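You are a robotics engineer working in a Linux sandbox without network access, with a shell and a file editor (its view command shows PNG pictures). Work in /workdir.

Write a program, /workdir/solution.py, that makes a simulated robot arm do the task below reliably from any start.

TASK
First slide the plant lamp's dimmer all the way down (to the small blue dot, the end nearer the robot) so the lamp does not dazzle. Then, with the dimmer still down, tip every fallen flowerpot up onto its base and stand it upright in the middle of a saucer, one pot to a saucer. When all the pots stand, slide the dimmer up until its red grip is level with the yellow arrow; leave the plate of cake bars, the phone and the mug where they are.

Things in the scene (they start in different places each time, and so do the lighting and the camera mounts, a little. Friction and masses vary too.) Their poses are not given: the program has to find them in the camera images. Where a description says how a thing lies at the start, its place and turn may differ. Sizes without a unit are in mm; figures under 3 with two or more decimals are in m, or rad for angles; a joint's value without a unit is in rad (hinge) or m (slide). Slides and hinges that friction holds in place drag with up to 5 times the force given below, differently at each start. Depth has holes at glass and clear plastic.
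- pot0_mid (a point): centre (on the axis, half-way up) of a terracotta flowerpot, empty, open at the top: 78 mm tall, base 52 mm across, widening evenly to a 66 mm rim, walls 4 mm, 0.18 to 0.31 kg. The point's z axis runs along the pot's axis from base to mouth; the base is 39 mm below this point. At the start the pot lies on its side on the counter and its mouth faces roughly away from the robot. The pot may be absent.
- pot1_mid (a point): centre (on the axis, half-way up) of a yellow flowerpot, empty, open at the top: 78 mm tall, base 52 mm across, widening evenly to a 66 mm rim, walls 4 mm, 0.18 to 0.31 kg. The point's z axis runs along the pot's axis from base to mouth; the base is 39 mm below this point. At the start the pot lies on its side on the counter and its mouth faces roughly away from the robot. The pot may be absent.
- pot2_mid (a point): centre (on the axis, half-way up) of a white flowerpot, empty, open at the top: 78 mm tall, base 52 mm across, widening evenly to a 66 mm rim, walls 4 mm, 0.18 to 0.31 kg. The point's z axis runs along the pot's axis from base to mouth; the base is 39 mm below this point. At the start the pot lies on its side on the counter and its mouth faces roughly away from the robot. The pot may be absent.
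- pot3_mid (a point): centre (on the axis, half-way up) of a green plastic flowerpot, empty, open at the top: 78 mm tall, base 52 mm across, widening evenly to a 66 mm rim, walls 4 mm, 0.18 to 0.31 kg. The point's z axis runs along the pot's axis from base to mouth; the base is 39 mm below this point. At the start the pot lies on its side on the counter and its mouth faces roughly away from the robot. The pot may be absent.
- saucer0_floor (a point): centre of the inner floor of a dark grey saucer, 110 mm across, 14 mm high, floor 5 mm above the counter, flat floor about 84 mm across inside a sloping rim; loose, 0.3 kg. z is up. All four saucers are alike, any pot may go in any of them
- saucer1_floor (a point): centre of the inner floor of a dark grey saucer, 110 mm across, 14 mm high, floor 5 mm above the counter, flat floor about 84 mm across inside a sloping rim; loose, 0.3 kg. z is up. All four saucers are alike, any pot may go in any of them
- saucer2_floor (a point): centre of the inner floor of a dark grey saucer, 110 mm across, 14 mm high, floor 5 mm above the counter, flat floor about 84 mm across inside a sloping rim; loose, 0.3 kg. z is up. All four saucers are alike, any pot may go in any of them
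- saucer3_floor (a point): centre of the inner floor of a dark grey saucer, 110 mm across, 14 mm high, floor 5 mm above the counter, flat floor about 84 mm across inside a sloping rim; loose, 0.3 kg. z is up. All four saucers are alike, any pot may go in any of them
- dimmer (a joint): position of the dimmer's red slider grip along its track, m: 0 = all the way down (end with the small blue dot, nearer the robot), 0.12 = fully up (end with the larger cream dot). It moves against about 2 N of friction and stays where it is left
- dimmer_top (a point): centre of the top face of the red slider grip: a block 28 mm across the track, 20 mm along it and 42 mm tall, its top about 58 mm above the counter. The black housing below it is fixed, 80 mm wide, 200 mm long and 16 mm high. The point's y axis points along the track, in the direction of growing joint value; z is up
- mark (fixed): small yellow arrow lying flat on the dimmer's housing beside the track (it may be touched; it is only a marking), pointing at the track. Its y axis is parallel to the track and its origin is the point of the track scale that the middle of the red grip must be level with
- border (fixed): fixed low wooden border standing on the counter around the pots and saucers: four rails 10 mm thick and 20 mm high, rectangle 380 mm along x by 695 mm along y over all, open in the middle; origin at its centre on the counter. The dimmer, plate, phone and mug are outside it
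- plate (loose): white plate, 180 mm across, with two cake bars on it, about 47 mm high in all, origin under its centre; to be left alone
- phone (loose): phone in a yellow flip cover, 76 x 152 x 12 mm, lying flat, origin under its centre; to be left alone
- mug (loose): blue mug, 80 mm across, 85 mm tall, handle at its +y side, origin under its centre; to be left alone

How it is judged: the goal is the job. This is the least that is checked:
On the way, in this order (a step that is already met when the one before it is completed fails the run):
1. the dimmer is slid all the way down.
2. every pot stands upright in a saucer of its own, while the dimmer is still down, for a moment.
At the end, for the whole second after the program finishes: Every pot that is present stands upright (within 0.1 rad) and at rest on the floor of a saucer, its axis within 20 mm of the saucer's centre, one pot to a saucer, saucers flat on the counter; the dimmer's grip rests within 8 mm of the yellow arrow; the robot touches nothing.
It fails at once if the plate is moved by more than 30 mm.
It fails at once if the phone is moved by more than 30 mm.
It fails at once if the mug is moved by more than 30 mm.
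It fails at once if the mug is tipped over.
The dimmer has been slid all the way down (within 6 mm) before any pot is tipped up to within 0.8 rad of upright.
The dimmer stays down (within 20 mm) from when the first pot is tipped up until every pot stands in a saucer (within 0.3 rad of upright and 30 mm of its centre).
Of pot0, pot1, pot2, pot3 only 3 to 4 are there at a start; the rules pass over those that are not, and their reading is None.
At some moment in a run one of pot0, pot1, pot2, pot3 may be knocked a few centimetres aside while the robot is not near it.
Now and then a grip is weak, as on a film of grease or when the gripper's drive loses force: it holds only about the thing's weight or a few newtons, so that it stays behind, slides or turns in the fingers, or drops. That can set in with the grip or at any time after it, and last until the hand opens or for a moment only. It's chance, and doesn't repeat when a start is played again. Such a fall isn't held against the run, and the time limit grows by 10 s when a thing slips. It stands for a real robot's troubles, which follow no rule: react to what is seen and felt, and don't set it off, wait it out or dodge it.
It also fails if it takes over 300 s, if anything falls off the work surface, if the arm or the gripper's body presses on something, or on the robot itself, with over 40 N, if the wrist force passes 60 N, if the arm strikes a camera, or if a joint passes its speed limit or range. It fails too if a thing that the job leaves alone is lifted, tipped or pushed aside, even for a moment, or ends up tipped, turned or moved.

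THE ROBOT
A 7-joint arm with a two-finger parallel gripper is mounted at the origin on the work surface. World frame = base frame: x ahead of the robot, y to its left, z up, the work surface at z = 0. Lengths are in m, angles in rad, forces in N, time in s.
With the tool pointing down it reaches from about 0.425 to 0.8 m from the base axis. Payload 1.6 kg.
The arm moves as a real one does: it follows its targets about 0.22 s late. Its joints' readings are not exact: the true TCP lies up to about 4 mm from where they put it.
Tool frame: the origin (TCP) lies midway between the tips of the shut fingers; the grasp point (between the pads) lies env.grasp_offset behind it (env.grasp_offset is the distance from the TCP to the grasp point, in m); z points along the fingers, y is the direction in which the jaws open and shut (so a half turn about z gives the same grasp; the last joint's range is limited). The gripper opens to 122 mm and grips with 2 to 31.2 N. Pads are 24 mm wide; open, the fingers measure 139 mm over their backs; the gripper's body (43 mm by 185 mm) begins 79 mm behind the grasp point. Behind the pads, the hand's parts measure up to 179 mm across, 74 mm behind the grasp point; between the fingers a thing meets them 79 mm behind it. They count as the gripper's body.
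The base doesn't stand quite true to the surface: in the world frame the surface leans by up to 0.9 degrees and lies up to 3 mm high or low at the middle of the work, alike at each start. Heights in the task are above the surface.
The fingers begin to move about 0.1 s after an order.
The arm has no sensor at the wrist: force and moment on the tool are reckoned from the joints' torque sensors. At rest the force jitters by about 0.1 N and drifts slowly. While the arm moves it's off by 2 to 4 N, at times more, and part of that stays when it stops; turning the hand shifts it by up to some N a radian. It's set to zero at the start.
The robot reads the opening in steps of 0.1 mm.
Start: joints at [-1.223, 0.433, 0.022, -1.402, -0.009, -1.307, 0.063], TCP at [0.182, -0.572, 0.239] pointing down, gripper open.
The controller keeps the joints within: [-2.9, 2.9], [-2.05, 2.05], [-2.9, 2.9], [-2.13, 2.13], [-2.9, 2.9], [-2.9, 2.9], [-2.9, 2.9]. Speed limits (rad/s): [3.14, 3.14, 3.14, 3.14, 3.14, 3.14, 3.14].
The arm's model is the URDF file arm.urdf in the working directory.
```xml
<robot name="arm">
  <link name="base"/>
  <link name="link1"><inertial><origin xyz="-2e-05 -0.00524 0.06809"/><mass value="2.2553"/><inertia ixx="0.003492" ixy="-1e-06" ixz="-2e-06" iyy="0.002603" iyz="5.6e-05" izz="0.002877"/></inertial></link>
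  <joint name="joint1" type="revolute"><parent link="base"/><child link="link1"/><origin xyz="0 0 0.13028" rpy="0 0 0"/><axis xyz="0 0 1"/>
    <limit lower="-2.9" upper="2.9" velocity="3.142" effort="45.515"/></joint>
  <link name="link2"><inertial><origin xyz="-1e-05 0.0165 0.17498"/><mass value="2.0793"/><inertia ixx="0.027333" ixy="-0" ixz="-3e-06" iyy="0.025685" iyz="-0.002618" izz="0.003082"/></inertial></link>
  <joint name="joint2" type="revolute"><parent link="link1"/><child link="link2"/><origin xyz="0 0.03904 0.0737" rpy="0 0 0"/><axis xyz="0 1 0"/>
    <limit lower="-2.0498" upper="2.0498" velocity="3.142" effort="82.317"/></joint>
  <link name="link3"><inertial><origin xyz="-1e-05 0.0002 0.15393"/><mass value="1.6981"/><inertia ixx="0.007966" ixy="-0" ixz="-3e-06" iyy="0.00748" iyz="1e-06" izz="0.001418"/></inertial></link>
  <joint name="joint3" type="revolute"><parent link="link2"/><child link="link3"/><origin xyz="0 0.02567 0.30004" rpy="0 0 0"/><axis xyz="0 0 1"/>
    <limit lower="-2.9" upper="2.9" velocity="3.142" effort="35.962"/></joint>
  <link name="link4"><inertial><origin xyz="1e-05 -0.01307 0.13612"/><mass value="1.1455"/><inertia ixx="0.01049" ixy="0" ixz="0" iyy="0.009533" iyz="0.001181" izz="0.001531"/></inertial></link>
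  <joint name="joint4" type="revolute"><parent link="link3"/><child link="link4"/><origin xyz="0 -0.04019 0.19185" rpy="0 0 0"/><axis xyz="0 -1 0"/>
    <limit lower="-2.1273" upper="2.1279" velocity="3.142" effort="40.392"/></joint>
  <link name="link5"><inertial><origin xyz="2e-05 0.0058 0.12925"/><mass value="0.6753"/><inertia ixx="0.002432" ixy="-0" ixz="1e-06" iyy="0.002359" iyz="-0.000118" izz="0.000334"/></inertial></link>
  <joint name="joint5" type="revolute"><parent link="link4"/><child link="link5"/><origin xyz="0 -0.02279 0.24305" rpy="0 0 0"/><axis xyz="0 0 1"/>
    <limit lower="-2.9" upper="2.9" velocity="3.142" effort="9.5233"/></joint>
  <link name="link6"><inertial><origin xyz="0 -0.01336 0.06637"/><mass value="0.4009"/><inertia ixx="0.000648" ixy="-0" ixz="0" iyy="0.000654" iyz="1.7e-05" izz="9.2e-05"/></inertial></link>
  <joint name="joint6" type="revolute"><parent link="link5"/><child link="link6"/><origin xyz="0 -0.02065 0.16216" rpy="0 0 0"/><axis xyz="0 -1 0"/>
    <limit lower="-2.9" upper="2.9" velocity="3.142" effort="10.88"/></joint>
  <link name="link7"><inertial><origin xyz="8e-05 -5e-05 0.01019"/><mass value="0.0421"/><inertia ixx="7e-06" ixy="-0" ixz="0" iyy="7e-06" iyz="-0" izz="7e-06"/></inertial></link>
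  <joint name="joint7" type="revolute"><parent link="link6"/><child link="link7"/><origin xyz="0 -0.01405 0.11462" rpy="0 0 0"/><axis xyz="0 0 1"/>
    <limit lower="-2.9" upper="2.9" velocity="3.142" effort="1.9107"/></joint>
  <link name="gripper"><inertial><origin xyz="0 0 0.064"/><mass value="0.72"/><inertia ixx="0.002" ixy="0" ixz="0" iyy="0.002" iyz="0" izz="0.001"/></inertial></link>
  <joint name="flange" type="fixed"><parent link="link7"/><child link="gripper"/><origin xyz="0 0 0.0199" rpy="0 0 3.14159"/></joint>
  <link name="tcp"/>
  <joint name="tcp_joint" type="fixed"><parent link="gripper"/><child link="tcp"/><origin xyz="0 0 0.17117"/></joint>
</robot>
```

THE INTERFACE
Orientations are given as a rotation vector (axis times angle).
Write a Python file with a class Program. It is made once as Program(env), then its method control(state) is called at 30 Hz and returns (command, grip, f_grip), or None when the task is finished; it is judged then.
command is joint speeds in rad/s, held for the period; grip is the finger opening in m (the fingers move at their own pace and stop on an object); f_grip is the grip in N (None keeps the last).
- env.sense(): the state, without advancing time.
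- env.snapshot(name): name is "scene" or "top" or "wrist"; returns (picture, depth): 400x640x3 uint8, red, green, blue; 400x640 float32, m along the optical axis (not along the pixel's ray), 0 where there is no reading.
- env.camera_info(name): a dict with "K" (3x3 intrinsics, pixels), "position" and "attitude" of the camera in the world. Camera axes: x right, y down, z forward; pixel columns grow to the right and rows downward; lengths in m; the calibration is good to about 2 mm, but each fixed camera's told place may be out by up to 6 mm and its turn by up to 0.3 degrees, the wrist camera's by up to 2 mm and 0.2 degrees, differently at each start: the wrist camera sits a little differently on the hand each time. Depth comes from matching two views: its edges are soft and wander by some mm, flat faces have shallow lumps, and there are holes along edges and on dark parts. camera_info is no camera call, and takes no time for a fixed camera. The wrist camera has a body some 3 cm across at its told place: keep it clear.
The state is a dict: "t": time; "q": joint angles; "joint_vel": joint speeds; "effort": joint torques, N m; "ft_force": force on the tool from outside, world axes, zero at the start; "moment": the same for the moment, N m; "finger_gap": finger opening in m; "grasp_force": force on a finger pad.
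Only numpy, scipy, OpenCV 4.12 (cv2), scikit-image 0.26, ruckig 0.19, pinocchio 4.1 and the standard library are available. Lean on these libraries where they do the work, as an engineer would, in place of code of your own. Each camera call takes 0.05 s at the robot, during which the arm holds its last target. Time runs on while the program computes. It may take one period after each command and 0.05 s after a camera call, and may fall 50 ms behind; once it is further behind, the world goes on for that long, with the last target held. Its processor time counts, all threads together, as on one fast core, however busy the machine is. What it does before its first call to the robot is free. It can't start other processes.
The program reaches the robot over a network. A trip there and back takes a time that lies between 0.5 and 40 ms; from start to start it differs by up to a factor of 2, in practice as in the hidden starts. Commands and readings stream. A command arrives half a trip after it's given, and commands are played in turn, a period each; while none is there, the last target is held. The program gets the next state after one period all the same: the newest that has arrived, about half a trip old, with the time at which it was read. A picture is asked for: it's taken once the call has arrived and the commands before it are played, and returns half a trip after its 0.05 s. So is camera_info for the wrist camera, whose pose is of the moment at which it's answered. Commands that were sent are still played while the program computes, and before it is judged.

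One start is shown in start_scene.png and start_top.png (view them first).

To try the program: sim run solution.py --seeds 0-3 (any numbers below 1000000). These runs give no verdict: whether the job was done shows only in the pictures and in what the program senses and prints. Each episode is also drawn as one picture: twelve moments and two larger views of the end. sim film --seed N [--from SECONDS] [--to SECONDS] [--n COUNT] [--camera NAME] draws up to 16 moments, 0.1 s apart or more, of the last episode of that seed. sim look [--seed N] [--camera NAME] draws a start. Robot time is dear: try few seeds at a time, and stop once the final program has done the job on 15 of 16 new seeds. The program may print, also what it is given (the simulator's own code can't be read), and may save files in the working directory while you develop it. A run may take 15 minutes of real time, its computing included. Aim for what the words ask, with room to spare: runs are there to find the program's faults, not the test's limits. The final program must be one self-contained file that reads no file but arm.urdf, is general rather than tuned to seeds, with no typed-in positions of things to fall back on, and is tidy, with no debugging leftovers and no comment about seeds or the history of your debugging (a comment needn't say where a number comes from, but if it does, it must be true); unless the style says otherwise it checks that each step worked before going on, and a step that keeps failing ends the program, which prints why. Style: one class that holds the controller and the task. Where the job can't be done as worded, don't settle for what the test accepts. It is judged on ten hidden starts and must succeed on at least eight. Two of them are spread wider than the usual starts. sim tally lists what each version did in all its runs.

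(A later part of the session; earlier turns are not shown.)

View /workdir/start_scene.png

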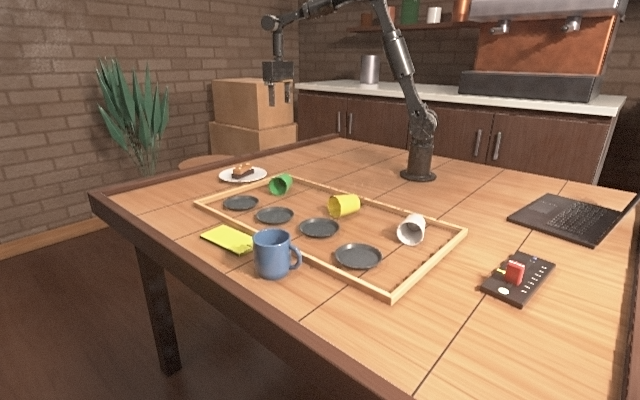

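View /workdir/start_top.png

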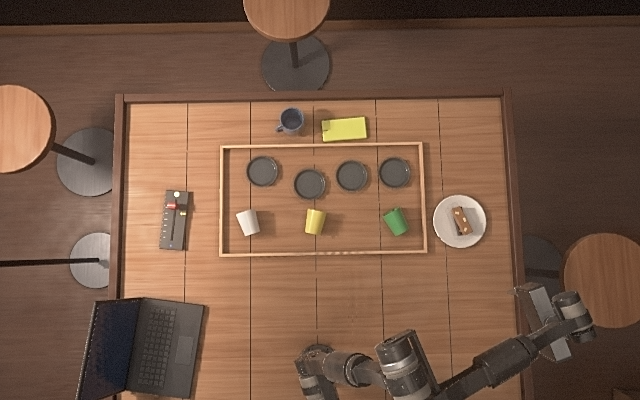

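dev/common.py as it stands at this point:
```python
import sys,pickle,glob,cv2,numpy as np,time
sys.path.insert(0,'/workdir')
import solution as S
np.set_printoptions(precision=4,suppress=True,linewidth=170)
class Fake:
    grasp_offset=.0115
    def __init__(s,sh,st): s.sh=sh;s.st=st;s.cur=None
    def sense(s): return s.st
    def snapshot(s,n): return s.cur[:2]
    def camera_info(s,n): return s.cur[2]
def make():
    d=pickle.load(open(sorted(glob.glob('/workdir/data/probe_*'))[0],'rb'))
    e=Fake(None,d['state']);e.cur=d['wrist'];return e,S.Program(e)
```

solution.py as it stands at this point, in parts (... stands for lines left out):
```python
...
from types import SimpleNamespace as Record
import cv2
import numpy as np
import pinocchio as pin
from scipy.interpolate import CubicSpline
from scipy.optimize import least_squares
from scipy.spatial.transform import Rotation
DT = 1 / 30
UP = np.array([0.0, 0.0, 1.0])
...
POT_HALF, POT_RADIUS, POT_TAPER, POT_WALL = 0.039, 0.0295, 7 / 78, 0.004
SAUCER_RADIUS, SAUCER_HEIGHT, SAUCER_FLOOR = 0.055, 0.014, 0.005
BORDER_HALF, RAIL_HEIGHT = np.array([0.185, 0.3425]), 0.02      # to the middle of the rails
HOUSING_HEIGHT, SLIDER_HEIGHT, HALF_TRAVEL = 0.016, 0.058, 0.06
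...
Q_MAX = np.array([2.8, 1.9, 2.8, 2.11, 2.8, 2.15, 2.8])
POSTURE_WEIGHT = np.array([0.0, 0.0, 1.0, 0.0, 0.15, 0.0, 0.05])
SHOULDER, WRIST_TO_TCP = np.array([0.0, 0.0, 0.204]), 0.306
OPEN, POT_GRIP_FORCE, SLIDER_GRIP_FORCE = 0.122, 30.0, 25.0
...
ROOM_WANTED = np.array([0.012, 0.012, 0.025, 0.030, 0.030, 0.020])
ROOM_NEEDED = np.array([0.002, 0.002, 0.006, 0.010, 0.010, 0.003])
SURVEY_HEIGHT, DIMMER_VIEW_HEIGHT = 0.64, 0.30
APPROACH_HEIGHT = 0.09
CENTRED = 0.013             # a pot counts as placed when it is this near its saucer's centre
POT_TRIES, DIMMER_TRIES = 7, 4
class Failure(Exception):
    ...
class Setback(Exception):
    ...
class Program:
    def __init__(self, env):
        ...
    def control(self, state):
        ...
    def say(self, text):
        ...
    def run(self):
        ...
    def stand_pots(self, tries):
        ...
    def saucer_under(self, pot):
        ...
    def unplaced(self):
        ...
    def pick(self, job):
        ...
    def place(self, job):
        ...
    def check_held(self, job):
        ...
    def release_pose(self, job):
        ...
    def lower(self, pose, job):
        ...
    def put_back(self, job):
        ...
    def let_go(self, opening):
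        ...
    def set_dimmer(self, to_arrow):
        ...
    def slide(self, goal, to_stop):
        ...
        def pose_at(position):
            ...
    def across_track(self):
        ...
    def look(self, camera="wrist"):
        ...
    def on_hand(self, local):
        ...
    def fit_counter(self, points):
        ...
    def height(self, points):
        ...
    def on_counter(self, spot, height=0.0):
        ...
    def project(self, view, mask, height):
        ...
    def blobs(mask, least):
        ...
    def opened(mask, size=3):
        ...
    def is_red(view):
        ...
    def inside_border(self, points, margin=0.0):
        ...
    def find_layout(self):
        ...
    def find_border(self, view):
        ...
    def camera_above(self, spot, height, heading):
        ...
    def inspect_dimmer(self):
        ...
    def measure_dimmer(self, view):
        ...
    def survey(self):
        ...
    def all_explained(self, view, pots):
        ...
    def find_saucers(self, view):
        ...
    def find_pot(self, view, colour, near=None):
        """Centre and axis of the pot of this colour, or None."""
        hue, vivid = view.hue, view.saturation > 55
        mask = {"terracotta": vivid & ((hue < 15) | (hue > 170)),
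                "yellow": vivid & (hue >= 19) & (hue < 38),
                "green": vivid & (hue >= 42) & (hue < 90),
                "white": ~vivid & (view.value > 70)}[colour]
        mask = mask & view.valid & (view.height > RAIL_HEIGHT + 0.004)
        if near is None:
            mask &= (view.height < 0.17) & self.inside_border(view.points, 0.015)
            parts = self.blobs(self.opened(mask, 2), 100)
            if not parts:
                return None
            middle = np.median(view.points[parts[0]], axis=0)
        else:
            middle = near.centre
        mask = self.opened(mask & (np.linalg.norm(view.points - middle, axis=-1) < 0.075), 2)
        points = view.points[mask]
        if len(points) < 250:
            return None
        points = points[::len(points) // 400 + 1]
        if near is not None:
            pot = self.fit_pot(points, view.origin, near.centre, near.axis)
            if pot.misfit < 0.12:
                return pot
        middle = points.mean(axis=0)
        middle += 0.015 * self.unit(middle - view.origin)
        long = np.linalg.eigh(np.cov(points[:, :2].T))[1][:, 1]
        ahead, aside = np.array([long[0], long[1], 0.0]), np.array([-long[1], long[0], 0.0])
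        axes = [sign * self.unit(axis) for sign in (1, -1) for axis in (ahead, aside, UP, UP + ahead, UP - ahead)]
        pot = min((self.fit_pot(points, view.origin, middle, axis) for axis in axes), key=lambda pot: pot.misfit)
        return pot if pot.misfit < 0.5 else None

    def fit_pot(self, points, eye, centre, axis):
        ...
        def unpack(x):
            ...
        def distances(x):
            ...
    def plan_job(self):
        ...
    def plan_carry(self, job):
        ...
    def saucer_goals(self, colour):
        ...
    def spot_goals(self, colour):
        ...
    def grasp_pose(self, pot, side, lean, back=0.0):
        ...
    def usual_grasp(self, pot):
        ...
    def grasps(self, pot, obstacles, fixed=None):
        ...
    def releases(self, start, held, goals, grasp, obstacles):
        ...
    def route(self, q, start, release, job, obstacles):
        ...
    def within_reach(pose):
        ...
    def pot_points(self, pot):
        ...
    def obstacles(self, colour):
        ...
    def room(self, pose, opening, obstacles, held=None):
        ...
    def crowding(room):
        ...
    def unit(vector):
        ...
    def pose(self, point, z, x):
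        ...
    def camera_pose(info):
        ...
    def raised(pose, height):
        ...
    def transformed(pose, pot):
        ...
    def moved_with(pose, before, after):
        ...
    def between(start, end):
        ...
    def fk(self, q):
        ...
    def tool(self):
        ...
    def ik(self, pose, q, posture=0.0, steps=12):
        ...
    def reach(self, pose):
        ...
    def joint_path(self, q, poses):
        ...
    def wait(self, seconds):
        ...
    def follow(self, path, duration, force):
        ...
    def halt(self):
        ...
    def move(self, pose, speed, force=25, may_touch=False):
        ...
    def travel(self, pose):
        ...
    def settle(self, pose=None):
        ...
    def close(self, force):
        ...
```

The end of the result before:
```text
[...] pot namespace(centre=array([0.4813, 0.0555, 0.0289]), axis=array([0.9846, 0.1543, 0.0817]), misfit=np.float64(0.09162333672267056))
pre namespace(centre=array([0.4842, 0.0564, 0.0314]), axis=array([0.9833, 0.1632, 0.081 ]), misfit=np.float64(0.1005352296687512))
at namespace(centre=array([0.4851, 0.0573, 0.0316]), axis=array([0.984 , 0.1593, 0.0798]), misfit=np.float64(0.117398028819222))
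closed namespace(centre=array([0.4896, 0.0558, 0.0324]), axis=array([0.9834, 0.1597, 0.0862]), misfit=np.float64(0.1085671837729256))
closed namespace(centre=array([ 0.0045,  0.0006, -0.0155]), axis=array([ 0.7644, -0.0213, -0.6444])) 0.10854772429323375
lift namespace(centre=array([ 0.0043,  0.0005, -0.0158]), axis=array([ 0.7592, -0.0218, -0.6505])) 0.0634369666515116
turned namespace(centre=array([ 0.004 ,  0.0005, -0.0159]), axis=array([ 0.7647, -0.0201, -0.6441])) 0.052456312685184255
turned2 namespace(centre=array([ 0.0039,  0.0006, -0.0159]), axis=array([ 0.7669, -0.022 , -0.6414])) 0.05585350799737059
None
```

```bash
cd /workdir; sed -i 's/if pot.misfit < 0.12:/if pot.misfit < 0.2:/' solution.py
cat > dev/dbg_tail.py <<'E'

import pickle, time
_P = Program
class Program(_P):
    def __init__(s, env):
        s.shots=[]; s.log=[]; s.tag=int(time.time()*1000%1e9)
        class E:
            grasp_offset=env.grasp_offset
            sense=env.sense
            def snapshot(_,n): s._im=env.snapshot(n); return s._im
            def camera_info(_,n):
                ci=env.camera_info(n)
                if hasattr(s,'_im'): s.shots.append(s._im+(ci,s.state))
                return ci
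        super().__init__(E()); print('tag',s.tag)
    def control(s,st):
        s.log.append((st,s.q.copy()))
        try: r=super().control(st)
        except Exception:
            import traceback; traceback.print_exc(file=__import__('sys').stdout); r=None
        if r is None: pickle.dump((s.shots,s.log),open('data/run_%d.pkl'%s.tag,'wb'))
        return r
    def survey(s):
        yield from super().survey()
        s.say('#%d '%(len(s.shots)-1)+' | '.join('%s (%.0f,%.0f,%.0f) az%.0f tilt%.0f off%.1f m%.2f'%(c[0],*(p.centre[:2]*1e3),s.height(p.centre)*1e3,np.degrees(np.arctan2(p.axis[1],p.axis[0])),np.degrees(np.arccos(p.axis[2])),1e3*min(np.linalg.norm(p.centre[:2]-x) for x in s.saucers),p.misfit) for c,p in s.pots.items()))
    def check_held(s,job):
        r=yield from super().check_held(job)
        if r>.004: s.say('  held #%d shift %.1f gap %.1f'%(len(s.shots)-1,r*1e3,s.state['finger_gap']*1e3))
        return r
    def lower(s,pose,job):
        yield from super().lower(pose,job)
        s.say('  lowered dz %.1f F %s pitch %.0f'%((s.fk(s.state['q'])[2,3]-pose[2,3])*1e3,np.round(s.state['ft_force'],1),np.degrees(np.arcsin(-pose[2,2]))))
E
cat > dev/go.sh <<'E'
cd /workdir; cat solution.py dev/dbg_tail.py > dev/dbg.py; sim run dev/dbg.py --seeds $1 $2
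E
bash dev/go.sh 0-1 --film
```

```text
seed 0: stopped at 0.00 s: the program stopped with an error, or used up its computing time (0.0 s)
  peaks (forces smoothed over 0.04 s; joint_speed as a share of its limit): {'wrist_N': 0.0, 'joint_speed': 0.0}
  printed:
    Traceback (most recent call last):
      File "/workdir/dev/dbg.py", line 859, in __init__
        super().__init__(E()); print('tag',s.tag)
        ~~~~~~~~~~~~~~~~^^^^^
      File "/workdir/dev/dbg.py", line 55, in __init__
        self.state = env.sense()
                     ~~~~~~~~~^^
    TypeError: make.<locals>.<lambda>() takes 0 positional arguments but 1 was given
seed 1: stopped at 0.00 s: the program stopped with an error, or used up its computing time (0.0 s)
  peaks (forces smoothed over 0.04 s; joint_speed as a share of its limit): {'wrist_N': 0.0, 'joint_speed': 0.0}
  printed:
    Traceback (most recent call last):
      File "/workdir/dev/dbg.py", line 859, in __init__
        super().__init__(E()); print('tag',s.tag)
        ~~~~~~~~~~~~~~~~^^^^^
      File "/workdir/dev/dbg.py", line 55, in __init__
        self.state = env.sense()
                     ~~~~~~~~~^^
    TypeError: make.<locals>.<lambda>() takes 0 positional arguments but 1 was given
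2 run
```

```bash
cd /workdir; sed -i 's/sense=env.sense/sense=staticmethod(env.sense)/' dev/dbg_tail.py; bash dev/go.sh 0-1 --film
```

```text
seed 0: ran (46.71 s, 0.3 s of it while the program computed)
  peaks (forces smoothed over 0.04 s; joint_speed as a share of its limit): {'wrist_N': 12.21, 'joint_speed': 0.32}
  printed:
    tag 226277286
      4.4 s  dimmer at 71.9 mm, wanted 0.0 mm
     16.0 s  dimmer at 8.8 mm, wanted 0.0 mm
     25.7 s  dimmer at 9.0 mm, wanted 0.0 mm
     35.6 s  dimmer at 8.7 mm, wanted 0.0 mm
     45.3 s  dimmer at 9.3 mm, wanted 0.0 mm
     45.3 s  giving up: the dimmer does not go where it should
seed 1: ran (46.14 s, 0.3 s of it while the program computed)
  peaks (forces smoothed over 0.04 s; joint_speed as a share of its limit): {'wrist_N': 11.68, 'joint_speed': 0.45}
  printed:
    tag 226277292
      4.4 s  dimmer at 95.8 mm, wanted 0.0 mm
     16.3 s  dimmer at 6.6 mm, wanted 0.0 mm
     26.0 s  dimmer at 6.9 mm, wanted 0.0 mm
     35.0 s  dimmer at 7.1 mm, wanted 0.0 mm
     44.7 s  dimmer at 7.1 mm, wanted 0.0 mm
     44.7 s  giving up: the dimmer does not go where it should
seed 0 drawn, picture: /workdir/pics/film_10_0.png
seed 1 drawn, picture: /workdir/pics/film_10_1.png
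2 run
```

```bash
cd /workdir; cat > dev/t2.py <<'E'
from common import *
ims=[]
for tag in sys.argv[1:]:
    sh,log=pickle.load(open(f'data/run_{tag}.pkl','rb'));e,p=make()
    def look(k,n='wrist'): e.cur=sh[k];p.state=sh[k][3];return p.look(n)
    e.cur=sh[0];p.find_layout()
    v=look(2);d=p.measure_dimmer(v);print(d)
    ims.append(cv2.resize(v.image[100:300,140:500,::-1],None,fx=3,fy=3,interpolation=cv2.INTER_CUBIC))
    for m in p.blobs((v.value>170)&(v.height>.01)&(v.height<.022),10)+p.blobs((abs(v.hue-112.)<10)&(v.saturation>80),10):
        o=p.project(v,m,.016).mean(0)-d.centre
        if np.linalg.norm(o)<.11: print(m.sum(),o@d.along,o@[-d.along[1],d.along[0]])
    for st,q in log[215:400:5]:
        print('%.2f %.1f %.1f'%(st['t'],1e3*(p.fk(q)[:2,3]-d.centre)@d.along,1e3*(p.fk(st['q'])[:2,3]-d.centre)@d.along),np.round(st['ft_force'],1),st['finger_gap'])
cv2.imwrite('pics/a.png',np.vstack(ims))
E
python dev/t2.py 226277286 226277292
```

View /workdir/pics/a.png

```text
namespace(centre=array([0.553 , 0.4188]), along=array([ 0.997 , -0.0773]), grip=np.float64(-0.05124176536873104), arrow=np.float64(-0.004030111731353935))
5467 0.030879342895651772 -0.10064229359701109
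566 0.08708131410564209 -0.00032380311722714363
276 -0.0038866610249147855 -0.028677319976447128
107 -0.08676003573131755 -0.0002655291148878133
49 0.040008947619648606 0.026638449133478327
47 -0.019827047857816894 0.026673784088570893
47 0.00013908457938952107 0.026690979779199053
46 0.06003636453961847 0.02643527738360508
45 -0.05972522927052377 0.026698520300019537
45 -0.03978735720771532 0.026428298423818206
45 0.020092741947182403 0.02659997871571972
18 -0.05124286644974835 0.03694870836701907
17 -0.01098591459016502 0.03703203177775363
15 -0.06056922613624498 0.036992085921067556
15 -0.02151622181762871 0.037009834141971114
15 -0.07946089114110051 -0.06380100701400407
14 -0.07026970095546746 0.03696600978747879
14 -0.031528534073153605 0.036960042545186624
13 -0.08912459775547123 0.03703131144261017
11 -0.08041805649951397 0.03682459195865628
11 -0.041911514150640906 0.036736486824112215
142 -0.086697125775282 -0.0006728682461981399
7.39 11.7 10.1 [-4.3 -9.2 -0.7] 0.050032
7.56 11.7 10.2 [-3.8 -9.3 -0.7] 0.050032
7.72 10.6 10.1 [-3.7 -9.1 -0.9] 0.050032
7.89 11.7 10.0 [-3.4 -9.  -0.8] 0.050032
8.06 11.7 9.8 [-3.3 -9.  -0.8] 0.050032
8.22 11.7 10.5 [-3.7 -8.9 -0.7] 0.050032
8.39 11.7 11.0 [-4.2 -9.  -0.5] 0.03186
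8.56 11.7 11.1 [-4.5 -8.9 -0.4] 0.019941999999999998
8.72 11.7 11.1 [-4.6 -8.9 -0.5] 0.019941999999999998
8.89 11.7 11.1 [-4.6 -8.9 -0.4] 0.019941999999999998
9.06 10.7 11.1 [-4.7 -9.  -0.4] 0.019941999999999998
9.22 6.8 11.1 [-4.7 -8.8  2.7] 0.019941999999999998
9.39 -0.9 11.0 [-3.2 -8.   9. ] 0.019941999999999998
9.56 -11.5 10.2 [ 1.8 -5.5  6.2] 0.019941999999999998
9.72 -23.7 0.5 [ 1.7 -7.7  6.1] 0.019941999999999998
9.89 -35.5 -10.9 [ 1.2 -8.   7.2] 0.019941999999999998
10.06 -45.1 -22.4 [ 0.7 -7.4  6.9] 0.019941999999999998
10.22 -51.3 -32.2 [ 1.3 -7.4  6.2] 0.019941999999999998
10.39 -53.9 -39.1 [ 1.1 -7.2  6.3] 0.019941999999999998
10.56 -54.2 -42.6 [ 1.  -6.6  6.4] 0.019941999999999998
10.72 -54.2 -43.7 [ 1.2 -6.8  6.7] 0.019941999999999998
10.89 -54.2 -44.0 [ 1.1 -6.6  6.9] 0.019941999999999998
11.06 -54.6 -44.0 [ 1.2 -6.7  6.7] 0.019941999999999998
11.22 -55.5 -44.4 [ 1.1 -6.7  6.5] 0.019941999999999998
11.39 -56.9 -45.2 [ 0.7 -6.6  6.4] 0.019941999999999998
11.56 -58.6 -46.4 [ 0.7 -6.5  6.2] 0.019941999999999998
11.72 -60.5 -48.0 [ 1.1 -6.5  6.2] 0.019941999999999998
11.89 -62.1 -49.7 [ 1.6 -6.6  5.8] 0.019941999999999998
12.06 -63.3 -51.4 [ 1.7 -6.7  5.4] 0.019941999999999998
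12.22 -64.0 -52.6 [ 1.6 -6.5  5.4] 0.019941999999999998
12.39 -64.2 -53.5 [ 1.2 -6.3  5.7] 0.019941999999999998
12.56 -64.2 -53.8 [ 1.4 -6.3  5.6] 0.019941999999999998
12.72 -64.2 -53.9 [ 1.5 -6.2  5.6] 0.019941999999999998
12.89 -64.2 -59.8 [ -2.5 -10.4   0.7] 0.032096
13.06 -64.2 -65.8 [ -3.3 -10.8  -0. ] 0.049206
13.22 -64.2 -64.9 [ -4.  -11.2  -0.3] 0.050032
13.39 -64.2 -65.0 [ -4.9 -11.3  -0.6] 0.050032
namespace(centre=array([0.5114, 0.4222]), along=array([ 0.9754, -0.2203]), grip=np.float64(-0.05333529679817504), arrow=np.float64(0.030340620418716827))
4735 0.04269356212905583 -0.1001470881062026
535 0.087164541299064 0.00013717700967318556
275 0.030465998155918335 -0.028174179135358458
42 0.04006324960723105 0.027658858118826086
41 -0.020006314109475384 0.027537348754737876
40 0.02002910313593645 0.02733705478925559
39 0.060084670985324294 0.027277359044901753
38 -0.04006873129727058 0.027279191778861445
38 -2.4115111139907446e-05 0.027665467451740835
35 -0.060060790475288145 0.027360582883450606
113 -0.08761375542553028 0.0004620237359199802
7.39 35.9 33.5 [-3.   6.6  1.4] 0.050032
7.56 35.9 33.6 [-3.8  7.1  1.6] 0.050032
7.72 33.6 33.6 [-3.3  7.1  1.7] 0.050032
7.89 35.2 33.5 [-3.2  7.   1.8] 0.050032
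8.06 35.9 34.6 [-3.2  7.3  1.9] 0.050032
8.22 35.9 35.6 [-3.   7.8  2. ] 0.050032
8.39 35.9 35.9 [-3.2  7.6  2. ] 0.04779
8.56 35.9 36.6 [-1.2  7.   1.4] 0.019941999999999998
8.72 35.9 36.6 [-3.6  7.7  1.9] 0.019941999999999998
8.89 35.9 36.5 [-3.3  7.3  2.1] 0.019941999999999998
9.06 35.8 36.6 [-3.6  7.6  2. ] 0.019941999999999998
9.22 34.7 36.6 [-3.4  7.4  2.2] 0.019941999999999998
9.39 31.3 36.5 [-3.1  8.7  4.1] 0.019941999999999998
9.56 25.1 36.5 [-0.6  9.4  9. ] 0.019941999999999998
9.72 16.4 35.4 [ 2.5 10.9  9. ] 0.019941999999999998
9.89 5.5 27.6 [ 1.9 10.3  7.5] 0.019941999999999998
10.06 -6.5 17.5 [2.9 9.9 7. ] 0.019941999999999998
10.22 -18.8 6.0 [4.2 9.1 6.1] 0.019941999999999998
10.39 -30.2 -5.9 [4.2 9.2 6.7] 0.019941999999999998
10.56 -39.9 -17.4 [ 4.4 10.5  6.7] 0.019941999999999998
10.72 -47.1 -27.3 [5.  9.5 6.1] 0.019941999999999998
10.89 -51.6 -35.1 [ 5.7 10.   6.5] 0.019941999999999998
11.06 -53.6 -40.2 [ 5.5 10.5  5.9] 0.019941999999999998
11.22 -53.9 -42.9 [5.  9.7 5.7] 0.019941999999999998
11.39 -53.9 -43.7 [5.4 9.7 5.7] 0.019941999999999998
11.56 -53.9 -43.9 [5.3 9.6 5.8] 0.019941999999999998
11.72 -54.2 -44.0 [5.3 9.6 5.7] 0.019941999999999998
11.89 -55.0 -44.2 [5.4 9.4 5.6] 0.019941999999999998
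12.06 -56.3 -44.9 [5.4 9.2 5.8] 0.019941999999999998
12.22 -58.0 -46.1 [5.2 9.3 5.9] 0.019941999999999998
12.39 -59.8 -47.6 [5.1 8.9 6. ] 0.019941999999999998
12.56 -61.5 -49.3 [4.8 9.2 6.9] 0.019941999999999998
12.72 -62.8 -51.0 [4.2 9.7 7.3] 0.019941999999999998
12.89 -63.6 -52.4 [4.3 9.7 7. ] 0.019941999999999998
13.06 -63.9 -53.3 [4.2 9.5 7.2] 0.019941999999999998
13.22 -63.9 -53.7 [4.1 9.5 7.2] 0.019941999999999998
13.39 -63.9 -53.8 [4.2 9.5 7.3] 0.019941999999999998
```

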